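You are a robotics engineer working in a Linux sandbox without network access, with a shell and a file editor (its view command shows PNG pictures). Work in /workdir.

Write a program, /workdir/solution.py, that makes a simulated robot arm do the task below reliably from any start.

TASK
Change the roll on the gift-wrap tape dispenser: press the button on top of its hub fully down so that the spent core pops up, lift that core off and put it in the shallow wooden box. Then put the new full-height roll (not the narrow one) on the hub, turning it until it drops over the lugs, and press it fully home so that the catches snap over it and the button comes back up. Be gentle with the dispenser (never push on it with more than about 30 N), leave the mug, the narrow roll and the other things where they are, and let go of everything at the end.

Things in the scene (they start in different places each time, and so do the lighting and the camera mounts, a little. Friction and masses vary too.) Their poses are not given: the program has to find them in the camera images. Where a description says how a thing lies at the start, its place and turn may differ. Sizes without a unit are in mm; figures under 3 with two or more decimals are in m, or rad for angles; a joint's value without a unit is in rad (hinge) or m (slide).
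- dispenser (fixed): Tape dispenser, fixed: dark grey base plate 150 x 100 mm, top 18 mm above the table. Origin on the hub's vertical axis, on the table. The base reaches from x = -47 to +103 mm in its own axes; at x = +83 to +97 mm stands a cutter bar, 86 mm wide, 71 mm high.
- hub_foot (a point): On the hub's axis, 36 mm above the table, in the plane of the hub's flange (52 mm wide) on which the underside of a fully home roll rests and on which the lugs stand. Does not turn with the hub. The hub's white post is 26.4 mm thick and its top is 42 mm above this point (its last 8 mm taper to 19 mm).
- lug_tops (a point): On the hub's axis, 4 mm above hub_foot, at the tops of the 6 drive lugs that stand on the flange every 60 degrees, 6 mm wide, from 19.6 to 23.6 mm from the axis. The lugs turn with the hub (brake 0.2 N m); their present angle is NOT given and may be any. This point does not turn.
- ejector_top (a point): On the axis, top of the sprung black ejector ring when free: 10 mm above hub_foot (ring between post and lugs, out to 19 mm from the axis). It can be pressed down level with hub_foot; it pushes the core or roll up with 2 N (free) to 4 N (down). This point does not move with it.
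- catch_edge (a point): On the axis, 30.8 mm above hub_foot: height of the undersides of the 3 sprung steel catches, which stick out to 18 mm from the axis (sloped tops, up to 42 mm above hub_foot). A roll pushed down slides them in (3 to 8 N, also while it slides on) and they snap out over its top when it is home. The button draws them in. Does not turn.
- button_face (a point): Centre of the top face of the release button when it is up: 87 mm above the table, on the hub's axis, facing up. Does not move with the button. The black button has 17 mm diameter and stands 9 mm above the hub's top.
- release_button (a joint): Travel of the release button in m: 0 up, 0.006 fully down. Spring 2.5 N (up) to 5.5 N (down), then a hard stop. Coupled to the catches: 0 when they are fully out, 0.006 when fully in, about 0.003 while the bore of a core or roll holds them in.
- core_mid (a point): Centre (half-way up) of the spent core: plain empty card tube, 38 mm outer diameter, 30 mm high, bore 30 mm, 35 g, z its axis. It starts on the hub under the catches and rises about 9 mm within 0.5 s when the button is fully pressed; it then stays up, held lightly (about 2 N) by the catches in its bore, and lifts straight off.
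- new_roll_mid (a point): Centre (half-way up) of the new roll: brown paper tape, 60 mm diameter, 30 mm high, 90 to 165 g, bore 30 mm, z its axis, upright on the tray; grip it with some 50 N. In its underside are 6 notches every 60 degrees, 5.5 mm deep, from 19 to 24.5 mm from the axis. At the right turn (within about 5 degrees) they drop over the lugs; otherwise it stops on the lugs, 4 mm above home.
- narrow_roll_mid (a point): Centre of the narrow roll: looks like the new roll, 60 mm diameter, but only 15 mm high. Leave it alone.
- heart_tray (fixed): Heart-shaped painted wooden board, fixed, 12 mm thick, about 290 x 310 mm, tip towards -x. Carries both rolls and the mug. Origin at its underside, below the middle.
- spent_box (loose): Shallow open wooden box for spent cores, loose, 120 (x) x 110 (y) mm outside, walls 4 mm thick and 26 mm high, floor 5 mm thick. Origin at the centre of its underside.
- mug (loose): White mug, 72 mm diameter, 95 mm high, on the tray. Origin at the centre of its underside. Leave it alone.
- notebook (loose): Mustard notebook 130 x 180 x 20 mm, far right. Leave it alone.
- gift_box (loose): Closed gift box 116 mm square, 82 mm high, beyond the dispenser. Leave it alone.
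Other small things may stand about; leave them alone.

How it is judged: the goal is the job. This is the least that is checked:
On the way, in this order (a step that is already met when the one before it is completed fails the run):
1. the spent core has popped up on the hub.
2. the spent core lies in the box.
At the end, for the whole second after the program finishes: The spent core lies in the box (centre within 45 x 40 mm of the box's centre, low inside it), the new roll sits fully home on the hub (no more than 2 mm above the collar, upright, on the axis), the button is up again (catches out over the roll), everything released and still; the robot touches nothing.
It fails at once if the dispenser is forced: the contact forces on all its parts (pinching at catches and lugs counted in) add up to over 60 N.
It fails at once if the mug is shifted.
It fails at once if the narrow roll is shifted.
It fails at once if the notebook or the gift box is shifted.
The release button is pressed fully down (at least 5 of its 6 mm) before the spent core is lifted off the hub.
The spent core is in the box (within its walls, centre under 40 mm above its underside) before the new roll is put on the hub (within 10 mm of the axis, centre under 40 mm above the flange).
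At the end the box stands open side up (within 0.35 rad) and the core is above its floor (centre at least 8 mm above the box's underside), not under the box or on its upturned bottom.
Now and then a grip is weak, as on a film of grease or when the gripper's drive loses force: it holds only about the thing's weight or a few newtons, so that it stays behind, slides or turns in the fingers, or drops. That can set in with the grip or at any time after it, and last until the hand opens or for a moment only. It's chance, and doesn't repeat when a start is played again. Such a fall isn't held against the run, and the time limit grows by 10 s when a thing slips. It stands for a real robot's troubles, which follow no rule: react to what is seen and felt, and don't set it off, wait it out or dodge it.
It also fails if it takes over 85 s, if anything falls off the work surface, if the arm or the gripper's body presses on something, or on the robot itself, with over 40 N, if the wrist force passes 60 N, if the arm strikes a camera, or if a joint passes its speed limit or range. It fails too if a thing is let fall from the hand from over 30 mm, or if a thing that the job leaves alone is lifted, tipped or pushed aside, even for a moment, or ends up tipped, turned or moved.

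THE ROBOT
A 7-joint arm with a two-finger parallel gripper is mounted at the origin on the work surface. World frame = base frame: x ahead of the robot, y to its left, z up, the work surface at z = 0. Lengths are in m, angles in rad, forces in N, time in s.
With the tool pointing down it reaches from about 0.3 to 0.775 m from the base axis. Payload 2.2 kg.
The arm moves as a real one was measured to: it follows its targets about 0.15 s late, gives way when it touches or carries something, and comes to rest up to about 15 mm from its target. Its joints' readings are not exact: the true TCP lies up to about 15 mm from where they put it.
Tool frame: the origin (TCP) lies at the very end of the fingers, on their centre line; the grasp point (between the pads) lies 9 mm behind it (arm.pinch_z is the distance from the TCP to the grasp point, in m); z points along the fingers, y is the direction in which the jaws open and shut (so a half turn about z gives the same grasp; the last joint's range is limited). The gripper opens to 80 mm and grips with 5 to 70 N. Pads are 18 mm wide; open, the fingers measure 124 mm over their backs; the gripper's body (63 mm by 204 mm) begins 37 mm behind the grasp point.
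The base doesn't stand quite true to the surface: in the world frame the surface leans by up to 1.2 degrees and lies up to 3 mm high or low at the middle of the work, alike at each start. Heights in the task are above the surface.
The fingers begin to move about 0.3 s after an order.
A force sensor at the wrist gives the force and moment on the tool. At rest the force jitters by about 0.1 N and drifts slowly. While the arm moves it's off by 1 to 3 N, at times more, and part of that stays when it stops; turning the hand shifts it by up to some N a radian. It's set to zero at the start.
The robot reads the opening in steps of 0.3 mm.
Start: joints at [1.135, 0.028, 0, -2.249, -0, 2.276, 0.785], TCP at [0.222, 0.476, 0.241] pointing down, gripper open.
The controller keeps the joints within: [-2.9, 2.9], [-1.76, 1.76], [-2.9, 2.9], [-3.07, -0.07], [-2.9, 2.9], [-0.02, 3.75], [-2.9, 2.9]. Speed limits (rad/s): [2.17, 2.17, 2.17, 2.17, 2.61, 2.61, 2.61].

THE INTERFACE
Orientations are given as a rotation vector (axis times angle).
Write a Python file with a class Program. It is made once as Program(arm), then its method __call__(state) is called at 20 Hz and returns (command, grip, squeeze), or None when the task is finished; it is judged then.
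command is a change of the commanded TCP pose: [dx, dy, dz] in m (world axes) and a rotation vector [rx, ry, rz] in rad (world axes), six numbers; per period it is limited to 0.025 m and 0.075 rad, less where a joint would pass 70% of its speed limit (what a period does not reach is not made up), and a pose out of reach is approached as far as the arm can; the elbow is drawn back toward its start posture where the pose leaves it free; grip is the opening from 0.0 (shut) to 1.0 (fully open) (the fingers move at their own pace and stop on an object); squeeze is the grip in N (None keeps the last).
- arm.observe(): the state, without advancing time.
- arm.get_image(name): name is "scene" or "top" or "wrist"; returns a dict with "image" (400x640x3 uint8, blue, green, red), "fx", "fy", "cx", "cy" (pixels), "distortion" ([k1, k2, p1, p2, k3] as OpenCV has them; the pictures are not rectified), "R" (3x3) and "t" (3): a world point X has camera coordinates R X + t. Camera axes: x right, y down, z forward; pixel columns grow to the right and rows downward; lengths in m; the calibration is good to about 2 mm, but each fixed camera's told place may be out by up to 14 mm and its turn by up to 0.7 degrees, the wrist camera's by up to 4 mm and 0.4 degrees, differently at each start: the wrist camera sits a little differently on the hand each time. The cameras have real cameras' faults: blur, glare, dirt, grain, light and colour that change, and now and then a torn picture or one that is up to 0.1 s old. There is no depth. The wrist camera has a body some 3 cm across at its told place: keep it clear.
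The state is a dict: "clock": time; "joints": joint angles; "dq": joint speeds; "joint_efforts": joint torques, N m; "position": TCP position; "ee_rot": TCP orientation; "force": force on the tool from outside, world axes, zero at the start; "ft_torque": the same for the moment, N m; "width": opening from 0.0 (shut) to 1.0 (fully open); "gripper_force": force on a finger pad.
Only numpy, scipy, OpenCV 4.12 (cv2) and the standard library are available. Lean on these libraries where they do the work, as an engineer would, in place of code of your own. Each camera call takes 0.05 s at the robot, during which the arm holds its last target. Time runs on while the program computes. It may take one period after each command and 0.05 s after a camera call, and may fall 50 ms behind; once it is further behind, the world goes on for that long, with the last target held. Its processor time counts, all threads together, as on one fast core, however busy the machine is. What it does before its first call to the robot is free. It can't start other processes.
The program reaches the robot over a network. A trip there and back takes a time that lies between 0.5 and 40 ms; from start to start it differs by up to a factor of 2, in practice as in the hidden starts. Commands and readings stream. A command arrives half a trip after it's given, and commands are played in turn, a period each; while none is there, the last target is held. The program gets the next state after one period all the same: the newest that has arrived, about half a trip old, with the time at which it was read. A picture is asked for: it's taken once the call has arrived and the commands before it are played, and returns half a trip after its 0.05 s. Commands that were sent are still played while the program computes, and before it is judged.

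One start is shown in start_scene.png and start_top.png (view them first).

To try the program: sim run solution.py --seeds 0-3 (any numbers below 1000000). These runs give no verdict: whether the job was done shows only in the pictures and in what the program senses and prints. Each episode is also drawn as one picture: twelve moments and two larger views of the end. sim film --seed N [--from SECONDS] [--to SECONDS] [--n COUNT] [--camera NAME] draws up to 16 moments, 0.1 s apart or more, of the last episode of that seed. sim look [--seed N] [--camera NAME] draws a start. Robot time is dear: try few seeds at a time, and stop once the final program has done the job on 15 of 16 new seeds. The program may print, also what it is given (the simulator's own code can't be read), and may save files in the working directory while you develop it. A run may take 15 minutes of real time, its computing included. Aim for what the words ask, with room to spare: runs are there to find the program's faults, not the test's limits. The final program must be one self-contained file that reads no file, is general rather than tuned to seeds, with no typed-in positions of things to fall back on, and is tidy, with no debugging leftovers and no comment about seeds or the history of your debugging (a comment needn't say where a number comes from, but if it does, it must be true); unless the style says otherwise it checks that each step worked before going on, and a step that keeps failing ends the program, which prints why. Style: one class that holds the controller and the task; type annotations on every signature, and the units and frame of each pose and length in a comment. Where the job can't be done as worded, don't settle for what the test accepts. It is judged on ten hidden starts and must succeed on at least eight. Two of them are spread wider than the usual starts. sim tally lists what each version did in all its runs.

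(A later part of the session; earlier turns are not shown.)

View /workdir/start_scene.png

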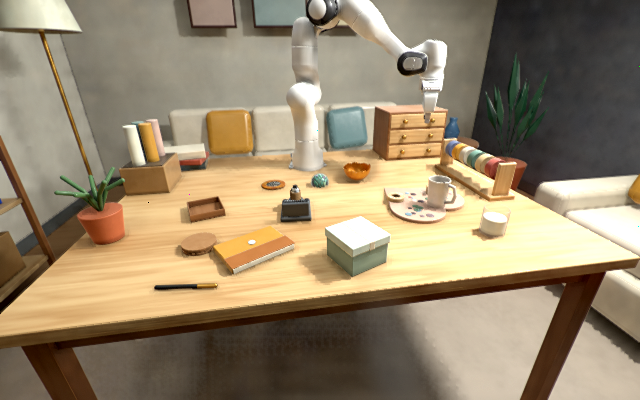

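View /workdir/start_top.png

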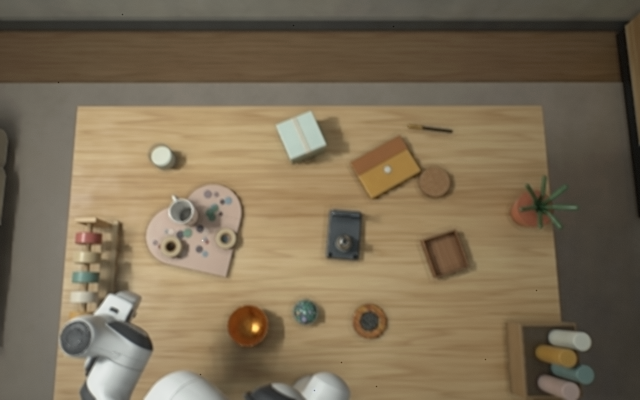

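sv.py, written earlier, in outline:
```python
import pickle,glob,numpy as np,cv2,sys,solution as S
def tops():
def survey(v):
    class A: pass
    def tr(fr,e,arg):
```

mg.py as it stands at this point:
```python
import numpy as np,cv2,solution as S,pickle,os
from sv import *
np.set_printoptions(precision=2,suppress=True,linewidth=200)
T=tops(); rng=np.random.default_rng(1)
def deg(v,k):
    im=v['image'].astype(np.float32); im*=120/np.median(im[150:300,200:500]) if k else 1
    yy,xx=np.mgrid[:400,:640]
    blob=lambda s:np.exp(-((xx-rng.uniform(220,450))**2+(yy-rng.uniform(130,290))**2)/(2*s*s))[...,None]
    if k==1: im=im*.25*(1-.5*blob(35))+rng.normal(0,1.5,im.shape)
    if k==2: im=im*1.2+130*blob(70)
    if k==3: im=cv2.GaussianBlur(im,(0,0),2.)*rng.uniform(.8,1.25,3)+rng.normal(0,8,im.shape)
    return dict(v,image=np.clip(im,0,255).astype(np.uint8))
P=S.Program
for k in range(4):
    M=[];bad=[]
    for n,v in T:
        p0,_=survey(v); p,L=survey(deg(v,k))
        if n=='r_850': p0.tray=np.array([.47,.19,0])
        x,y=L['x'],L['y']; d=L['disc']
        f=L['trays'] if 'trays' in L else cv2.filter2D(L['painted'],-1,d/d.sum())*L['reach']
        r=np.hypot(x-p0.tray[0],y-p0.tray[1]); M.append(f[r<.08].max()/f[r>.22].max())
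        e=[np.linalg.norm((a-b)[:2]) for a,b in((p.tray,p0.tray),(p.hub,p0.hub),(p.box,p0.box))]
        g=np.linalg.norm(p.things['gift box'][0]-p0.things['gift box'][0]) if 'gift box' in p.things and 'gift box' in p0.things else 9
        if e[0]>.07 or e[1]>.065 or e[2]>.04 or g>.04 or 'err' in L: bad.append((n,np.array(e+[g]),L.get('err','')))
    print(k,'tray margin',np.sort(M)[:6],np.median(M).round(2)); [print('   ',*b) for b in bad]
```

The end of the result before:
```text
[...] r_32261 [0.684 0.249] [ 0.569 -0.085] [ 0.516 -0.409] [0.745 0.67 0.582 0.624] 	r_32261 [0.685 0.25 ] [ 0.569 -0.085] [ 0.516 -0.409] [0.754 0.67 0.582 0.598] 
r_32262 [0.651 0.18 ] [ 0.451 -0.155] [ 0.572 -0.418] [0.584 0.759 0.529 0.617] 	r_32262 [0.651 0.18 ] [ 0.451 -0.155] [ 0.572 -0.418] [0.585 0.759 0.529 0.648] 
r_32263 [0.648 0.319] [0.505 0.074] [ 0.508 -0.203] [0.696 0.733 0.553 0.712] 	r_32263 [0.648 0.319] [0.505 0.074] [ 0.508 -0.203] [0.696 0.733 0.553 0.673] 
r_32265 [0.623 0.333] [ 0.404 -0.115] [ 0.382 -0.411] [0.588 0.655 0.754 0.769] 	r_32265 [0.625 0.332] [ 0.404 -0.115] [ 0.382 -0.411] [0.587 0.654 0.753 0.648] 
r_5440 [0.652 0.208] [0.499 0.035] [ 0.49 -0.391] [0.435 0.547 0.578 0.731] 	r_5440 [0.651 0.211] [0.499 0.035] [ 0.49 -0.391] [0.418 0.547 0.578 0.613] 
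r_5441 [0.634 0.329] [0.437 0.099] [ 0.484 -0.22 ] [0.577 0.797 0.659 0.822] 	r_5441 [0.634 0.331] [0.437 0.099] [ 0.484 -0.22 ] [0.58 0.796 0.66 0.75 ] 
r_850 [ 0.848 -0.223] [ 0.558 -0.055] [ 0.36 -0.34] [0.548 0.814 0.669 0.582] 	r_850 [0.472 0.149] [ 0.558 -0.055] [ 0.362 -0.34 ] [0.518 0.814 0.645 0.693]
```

```bash
cd /workdir && cat > mb.py <<'E'
import numpy as np,cv2,solution as S
from sv import *
exec(open('mg.py').read().split('P=S.Program')[0])
for k in range(4):
  print('k',k); top2=0; t2=0
  for n,v in T:
    p0,_=survey(v); p,L=survey(deg(v,k))
    ob,of,_=L['rectangle'](L['wooden']*L['elsewhere'],S.BOX_SIZE,45) if 'elsewhere' in L else (0,0,0)
    e=[np.linalg.norm((b-p0.box)[:2]) for b in(p.box,p.other_box)]; top2+=min(e)<.04
    t2+=min(np.linalg.norm((b-p0.tray)[:2]) for b in(p.tray,p.other_tray))<.1
    if k in(0,1,3) and (L['box_fit']/of<1.35): print('  ',n,p.box[:2],ob[:2],round(L['box_fit'],2),round(of,2),'hub',p.hub[:2])
  print(' box in top two',top2,'tray in top two',t2,len(T))
E
python3 mb.py; python3 -c "
import cv2,numpy as np;cv2.imwrite('m1.png',np.hstack([cv2.imread('data/top_%d.png'%s) for s in (3,11,8)]))"
```

View /workdir/m1.png

```text
k 0
   look3 [ 0.56 -0.4 ] [0.47 0.57] 0.48 0.4 hub [ 0.55 -0.08]
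   look9 [ 0.39 -0.27] [ 0.8  -0.01] 0.54 0.48 hub [ 0.64 -0.04]
   r_11604 [ 0.57 -0.42] [0.36 0.55] 0.48 0.41 hub [ 0.55 -0.09]
   r_16610 [ 0.42 -0.29] [ 0.83 -0.04] 0.54 0.47 hub [ 0.67 -0.07]
 box in top two 51 tray in top two 51 51
k 1
   look3 [0.48 0.56] [ 0.56 -0.4 ] 0.35 0.32 hub [ 0.55 -0.08]
   look11 [0.43 0.56] [ 0.42 -0.42] 0.24 0.22 hub [0.45 0.06]
   look17 [ 0.54 -0.31] [ 0.74 -0.25] 0.31 0.23 hub [ 0.41 -0.11]
   look23 [ 0.48 -0.3 ] [0.29 0.44] 0.42 0.33 hub [0.53 0.07]
   r_11604 [0.45 0.55] [ 0.56 -0.42] 0.35 0.33 hub [ 0.55 -0.09]
   r_16610 [ 0.41 -0.29] [0.4  0.57] 0.45 0.36 hub [ 0.67 -0.07]
   r_2842 [ 0.5  -0.26] [0.29 0.43] 0.37 0.3 hub [ 0.49 -0.07]
   r_32265 [ 0.38 -0.41] [0.38 0.57] 0.56 0.42 hub [ 0.4  -0.12]
 box in top two 51 tray in top two 51 51
k 2
 box in top two 38 tray in top two 47 51
k 3
   look3 [0.47 0.56] [ 0.55 -0.38] 0.38 0.37 hub [ 0.55 -0.08]
   look8 [0.64 0.22] [ 0.37 -0.28] 0.45 0.34 hub [0.45 0.04]
   look9 [ 0.39 -0.27] [ 0.8  -0.01] 0.51 0.41 hub [ 0.64 -0.05]
   look17 [ 0.54 -0.31] [ 0.74 -0.24] 0.34 0.26 hub [ 0.41 -0.11]
   r_11604 [0.46 0.55] [ 0.56 -0.42] 0.36 0.36 hub [ 0.55 -0.09]
   r_16607 [0.64 0.17] [ 0.39 -0.32] 0.44 0.37 hub [ 0.46 -0.01]
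   r_16610 [ 0.41 -0.29] [ 0.83 -0.04] 0.47 0.37 hub [ 0.67 -0.07]
   r_3035 [ 0.46 -0.29] [0.29 0.17] 0.23 0.2 hub [ 0.6  -0.01]
   r_850 [ 0.36 -0.32] [0.29 0.41] 0.31 0.27 hub [ 0.56 -0.05]
 box in top two 50 tray in top two 51 51
```

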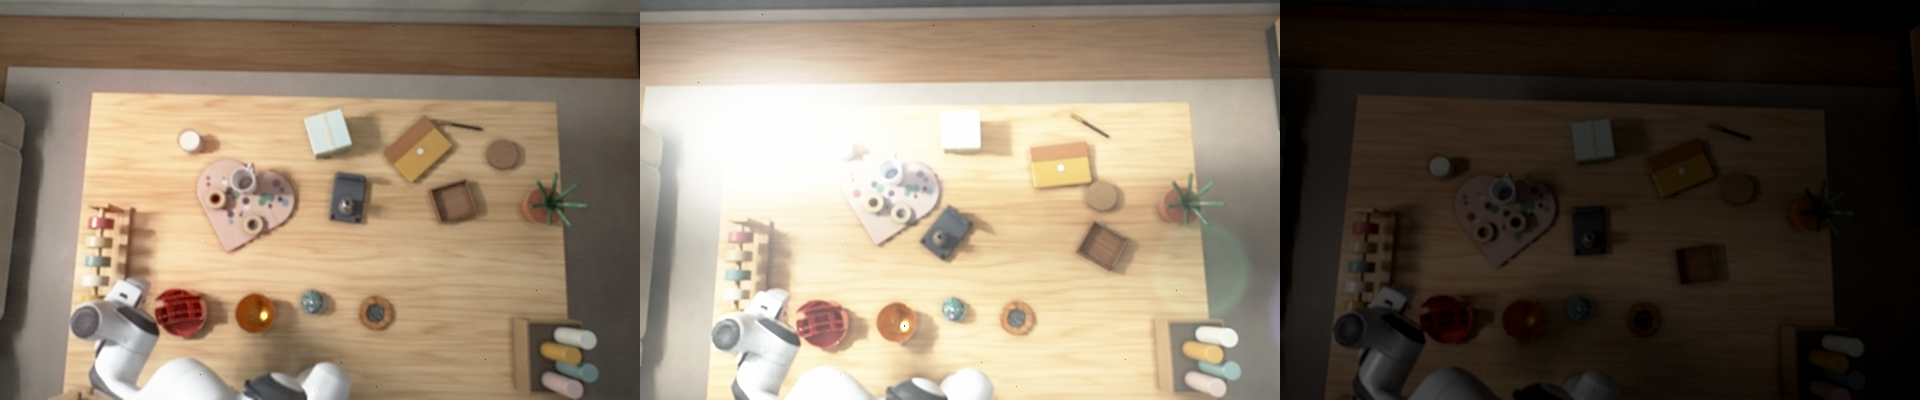

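```bash
cd /workdir && awk 'length>110{print FNR": "length}' solution.py; md5sum solution.py; sim run solution.py --seeds 303; sim run solution.py --seeds 400-407
```

```text
daa539a961fa3052890de81ef20fb101  solution.py
seed 303: ran (46.08 s, 0.15 s of it while the program computed)
  peaks (forces smoothed over 0.04 s; joint_speed as a share of its limit): {'wrist_N': 18.61, 'joint_speed': 0.54}
  printed:
     44.8 s  done: the core is in the box and the new roll is latched
seed 303 drawn, picture: /workdir/pics/film_51_303.png
1 run
seed 400: ran (47.64 s, 0.13 s of it while the program computed)
  peaks (forces smoothed over 0.04 s; joint_speed as a share of its limit): {'wrist_N': 19.05, 'joint_speed': 0.56}
  printed:
     15.9 s  discard the core: the grip is weak
     46.3 s  done: the core is in the box and the new roll is latched
seed 401: ran (47.7 s, 0.17 s of it while the program computed)
  peaks (forces smoothed over 0.04 s; joint_speed as a share of its limit): {'wrist_N': 17.0, 'joint_speed': 0.53}
  printed:
     46.4 s  done: the core is in the box and the new roll is latched
seed 402: ran (44.66 s, 0.15 s of it while the program computed)
  peaks (forces smoothed over 0.04 s; joint_speed as a share of its limit): {'wrist_N': 17.6, 'joint_speed': 0.57}
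  printed:
     43.3 s  done: the core is in the box and the new roll is latched
seed 403: ran (45.39 s, 0.1 s of it while the program computed)
  peaks (forces smoothed over 0.04 s; joint_speed as a share of its limit): {'wrist_N': 18.39, 'joint_speed': 0.56}
  printed:
     44.1 s  done: the core is in the box and the new roll is latched
seed 404: ran (46.22 s, 0.07 s of it while the program computed)
  peaks (forces smoothed over 0.04 s; joint_speed as a share of its limit): {'wrist_N': 20.37, 'joint_speed': 0.56}
  printed:
     44.9 s  done: the core is in the box and the new roll is latched
seed 405: ran (48.22 s, 0.14 s of it while the program computed)
  peaks (forces smoothed over 0.04 s; joint_speed as a share of its limit): {'wrist_N': 19.0, 'joint_speed': 0.56}
  printed:
     46.9 s  done: the core is in the box and the new roll is latched
seed 406: ran (46.52 s, 0.12 s of it while the program computed)
  peaks (forces smoothed over 0.04 s; joint_speed as a share of its limit): {'wrist_N': 18.48, 'joint_speed': 0.55}
  printed:
     45.2 s  done: the core is in the box and the new roll is latched
seed 407: ran (45.53 s, 0.12 s of it while the program computed)
  peaks (forces smoothed over 0.04 s; joint_speed as a share of its limit): {'wrist_N': 19.46, 'joint_speed': 0.55}
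  printed:
     44.2 s  done: the core is in the box and the new roll is latched
seed 400 drawn, picture: /workdir/pics/film_59_400.png
seed 401 drawn, picture: /workdir/pics/film_59_401.png
seed 402 drawn, picture: /workdir/pics/film_59_402.png
seed 403 drawn, picture: /workdir/pics/film_59_403.png
seed 404 drawn, picture: /workdir/pics/film_59_404.png
seed 405 drawn, picture: /workdir/pics/film_59_405.png
seed 406 drawn, picture: /workdir/pics/film_59_406.png
seed 407 drawn, picture: /workdir/pics/film_59_407.png
8 run
```

```bash
cd /workdir && sim run solution.py --seeds 408-415; python3 - <<'E'
import cv2,numpy as np,glob
for name,seeds in(('m0',range(400,408)),('m1',range(408,416))):
    a=[cv2.resize(cv2.imread(glob.glob(f'pics/film_*_{s}.png')[0])[675:],(960,360)) for s in seeds]
    a=[cv2.putText(x,str(s),(400,30),0,1,(0,255,255),2) for x,s in zip(a,seeds)]
    cv2.imwrite(name+'.png',np.vstack([np.hstack(a[i:i+2]) for i in range(0,8,2)]))
E
```

View /workdir/m0.png

View /workdir/m1.png

```text
seed 408: ran (43.88 s, 0.07 s of it while the program computed)
  peaks (forces smoothed over 0.04 s; joint_speed as a share of its limit): {'wrist_N': 20.06, 'joint_speed': 0.58}
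  printed:
     42.6 s  done: the core is in the box and the new roll is latched
seed 409: ran (46.93 s, 0.14 s of it while the program computed)
  peaks (forces smoothed over 0.04 s; joint_speed as a share of its limit): {'wrist_N': 16.61, 'joint_speed': 0.56}
  printed:
     45.6 s  done: the core is in the box and the new roll is latched
seed 410: ran (51.55 s, 0.09 s of it while the program computed)
  peaks (forces smoothed over 0.04 s; joint_speed as a share of its limit): {'wrist_N': 19.9, 'joint_speed': 0.56}
  printed:
     33.2 s  load the roll: the grip is weak
     50.2 s  done: the core is in the box and the new roll is latched
seed 411: ran (51.62 s, 0.12 s of it while the program computed)
  peaks (forces smoothed over 0.04 s; joint_speed as a share of its limit): {'wrist_N': 20.19, 'joint_speed': 0.56}
  printed:
      5.7 s  find the rolls: the rolls are not both in plain view
      8.6 s  find the rolls: the rolls are not both in plain view
     50.3 s  done: the core is in the box and the new roll is latched
seed 412: ran (44.82 s, 0.16 s of it while the program computed)
  peaks (forces smoothed over 0.04 s; joint_speed as a share of its limit): {'wrist_N': 18.27, 'joint_speed': 0.54}
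  printed:
     43.5 s  done: the core is in the box and the new roll is latched
seed 413: ran (45.24 s, 0.16 s of it while the program computed)
  peaks (forces smoothed over 0.04 s; joint_speed as a share of its limit): {'wrist_N': 18.36, 'joint_speed': 0.54}
  printed:
     16.7 s  discard the core: the grip is weak
     43.9 s  done: the core is in the box and the new roll is latched
seed 414: ran (46.12 s, 0.19 s of it while the program computed)
  peaks (forces smoothed over 0.04 s; joint_speed as a share of its limit): {'wrist_N': 19.68, 'joint_speed': 0.56}
  printed:
     44.8 s  done: the core is in the box and the new roll is latched
seed 415: ran (47.13 s, 0.15 s of it while the program computed)
  peaks (forces smoothed over 0.04 s; joint_speed as a share of its limit): {'wrist_N': 18.72, 'joint_speed': 0.54}
  printed:
     17.4 s  discard the core: the grip is weak
     45.8 s  done: the core is in the box and the new roll is latched
seed 408 drawn, picture: /workdir/pics/film_67_408.png
seed 409 drawn, picture: /workdir/pics/film_67_409.png
seed 410 drawn, picture: /workdir/pics/film_67_410.png
seed 411 drawn, picture: /workdir/pics/film_67_411.png
seed 412 drawn, picture: /workdir/pics/film_67_412.png
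seed 413 drawn, picture: /workdir/pics/film_67_413.png
seed 414 drawn, picture: /workdir/pics/film_67_414.png
seed 415 drawn, picture: /workdir/pics/film_67_415.png
8 run
```

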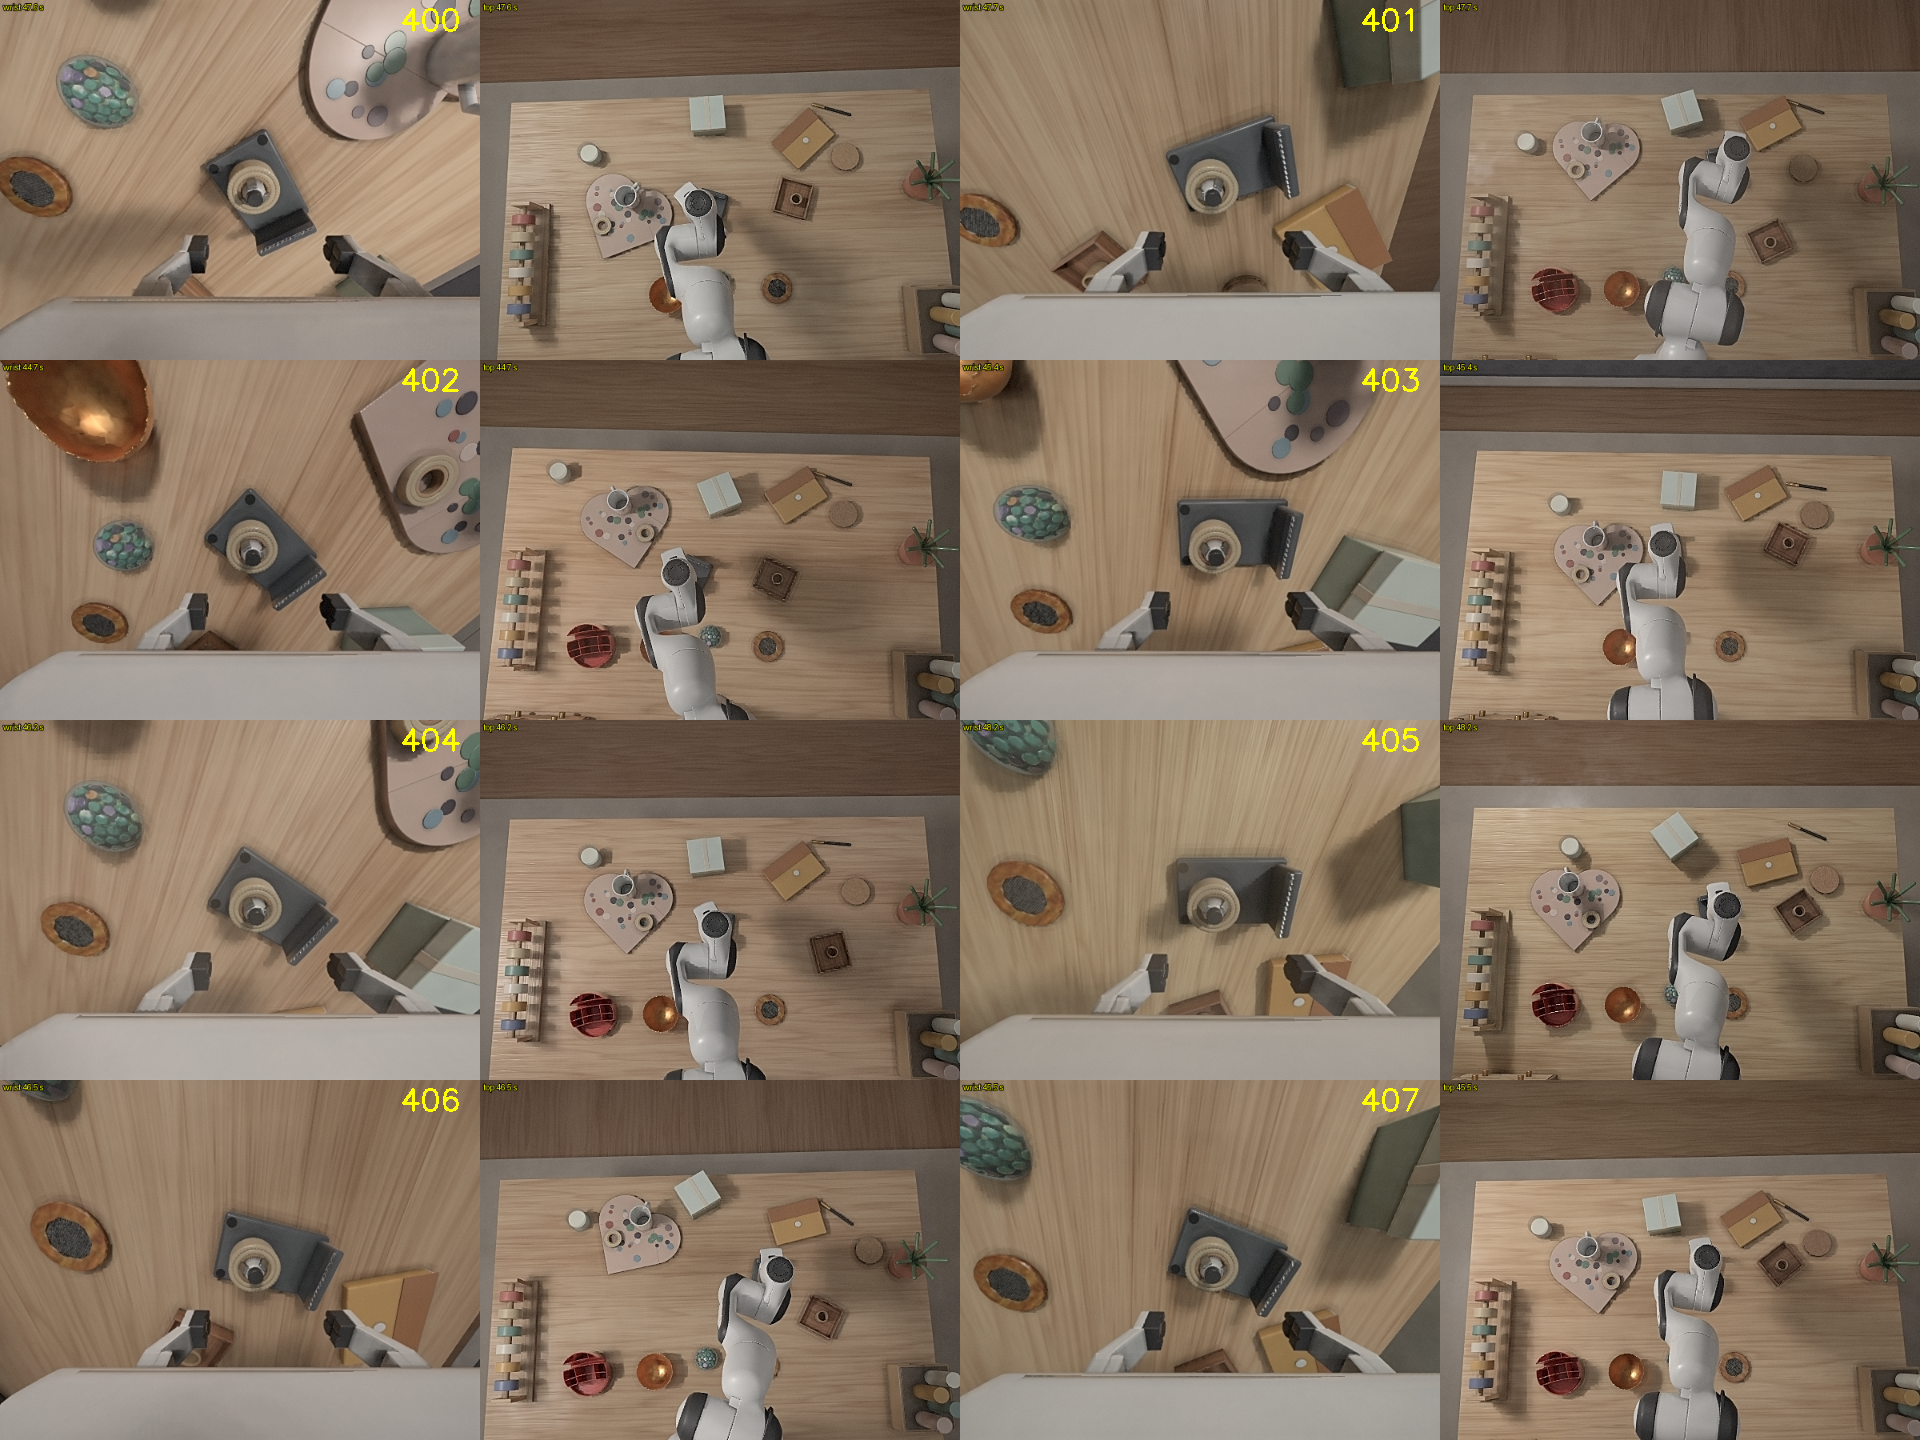

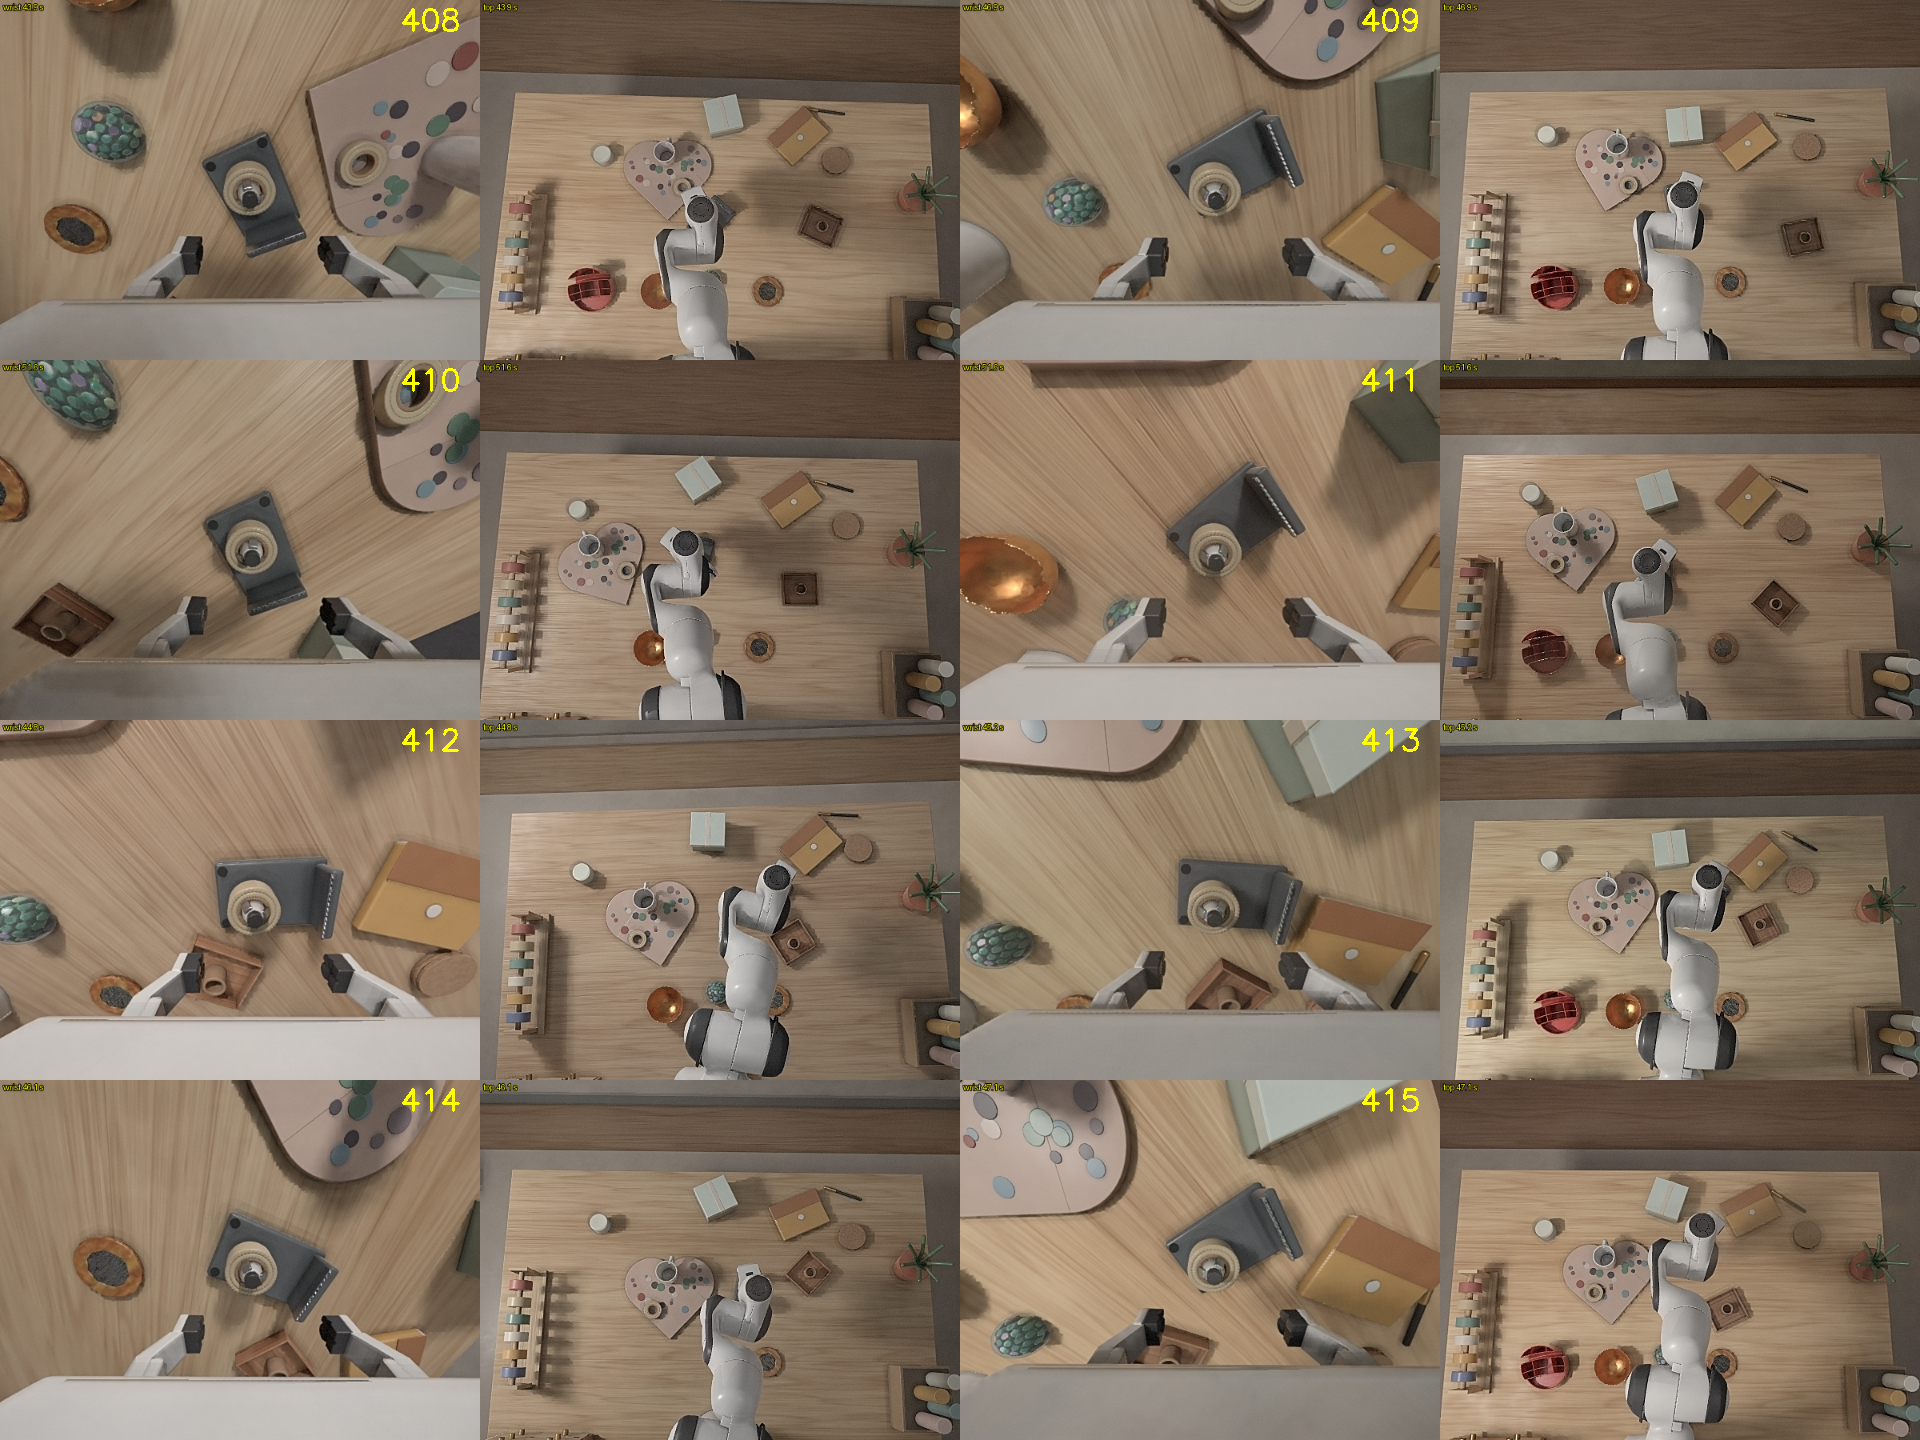

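```bash
cd /workdir && md5sum solution.py; grep -nE "DBG|seed|open\(|pickle" solution.py | grep -v _open; sim tally | tail -30; sim film --seed 411 --from 0 --to 12 --n 8 --camera top
```

```text
daa539a961fa3052890de81ef20fb101  solution.py
versions 1-3: 6 runs
version 4, dev.py: 2 runs, on seeds 2-3; peak wrist force 19 N, highest fall 24 mm, largest shift of a thing to be left alone 0 mm
version 5, dev.py: 4 runs, on seeds 2-5; peak wrist force 19 N, highest fall 0 mm, largest shift of a thing to be left alone 0 mm
version 6, dev.py: 4 runs, on seeds 6-9; peak wrist force 17 N, highest fall 100 mm, largest shift of a thing to be left alone 0 mm
version 7, dev.py: 4 runs, on seeds 10-13; peak wrist force 17 N, highest fall 101 mm, largest shift of a thing to be left alone 0 mm
version 8, dev.py: 4 runs, on seeds 2-5; peak wrist force 22 N, highest fall 70 mm, largest shift of a thing to be left alone 0 mm
version 9, dev.py: 8 runs, on seeds 100-107; peak wrist force 20 N, highest fall 0 mm, largest shift of a thing to be left alone 0 mm
version 10, solution.py: 4 runs, on seeds 200-203; peak wrist force 21 N, highest fall 0 mm, largest shift of a thing to be left alone 0 mm
version 11, dev.py: 4 runs, on seeds 10-13; peak wrist force 17 N, highest fall 96 mm, largest shift of a thing to be left alone 2 mm
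version 12, dev.py: 1 runs, on seeds 11; peak wrist force 16 N, highest fall 31 mm, largest shift of a thing to be left alone 0 mm
version 13, solution.py: 8 runs, on seeds 300-307; peak wrist force 20 N, highest fall 0 mm, largest shift of a thing to be left alone 0 mm
version 14, dev.py: 1 runs, on seeds 303; peak wrist force 1 N, highest fall 0 mm, largest shift of a thing to be left alone 0 mm
version 15, solution.py as it stands: 17 runs, on seeds 303,400-415; peak wrist force 20 N, highest fall 0 mm, largest shift of a thing to be left alone 0 mm
picture: /workdir/pics/part_3_411.png
```

View /workdir/pics/part_3_411.png

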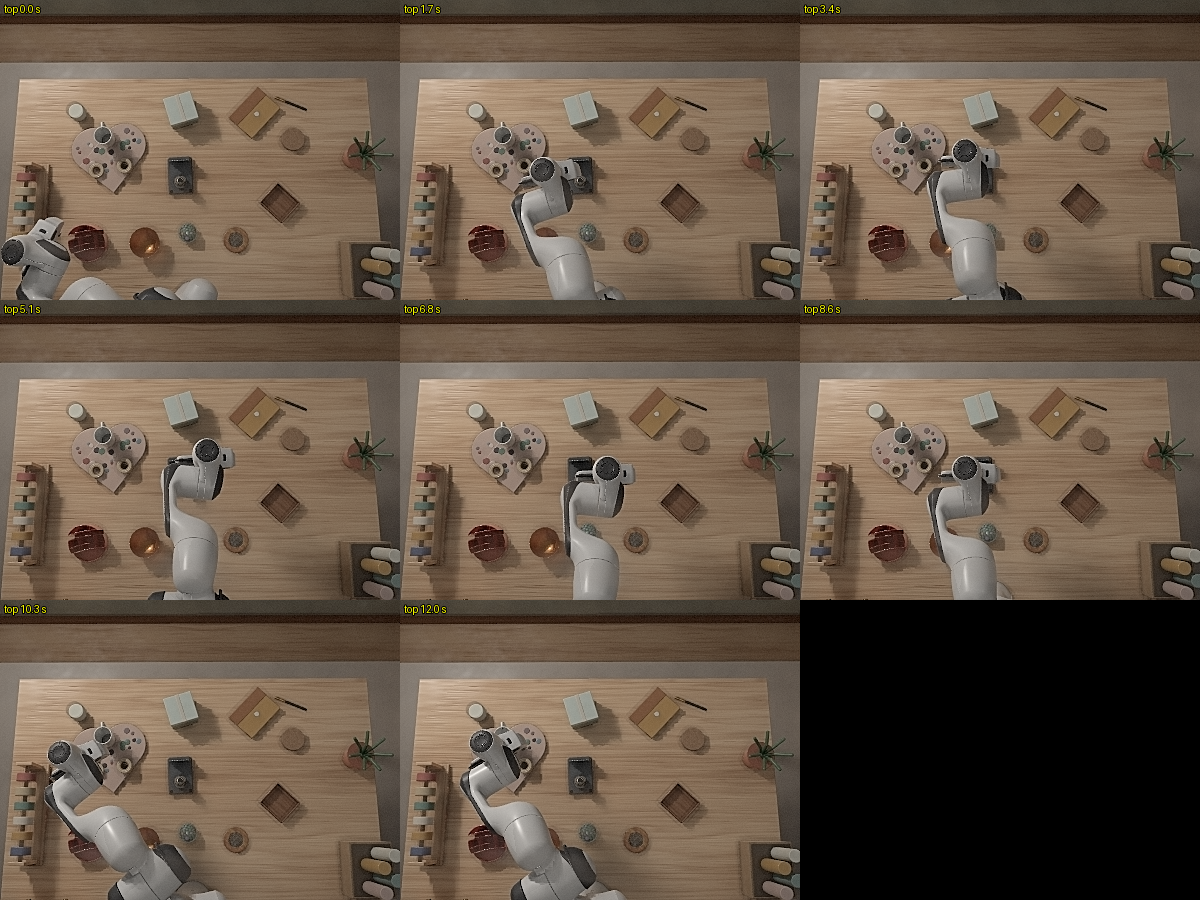

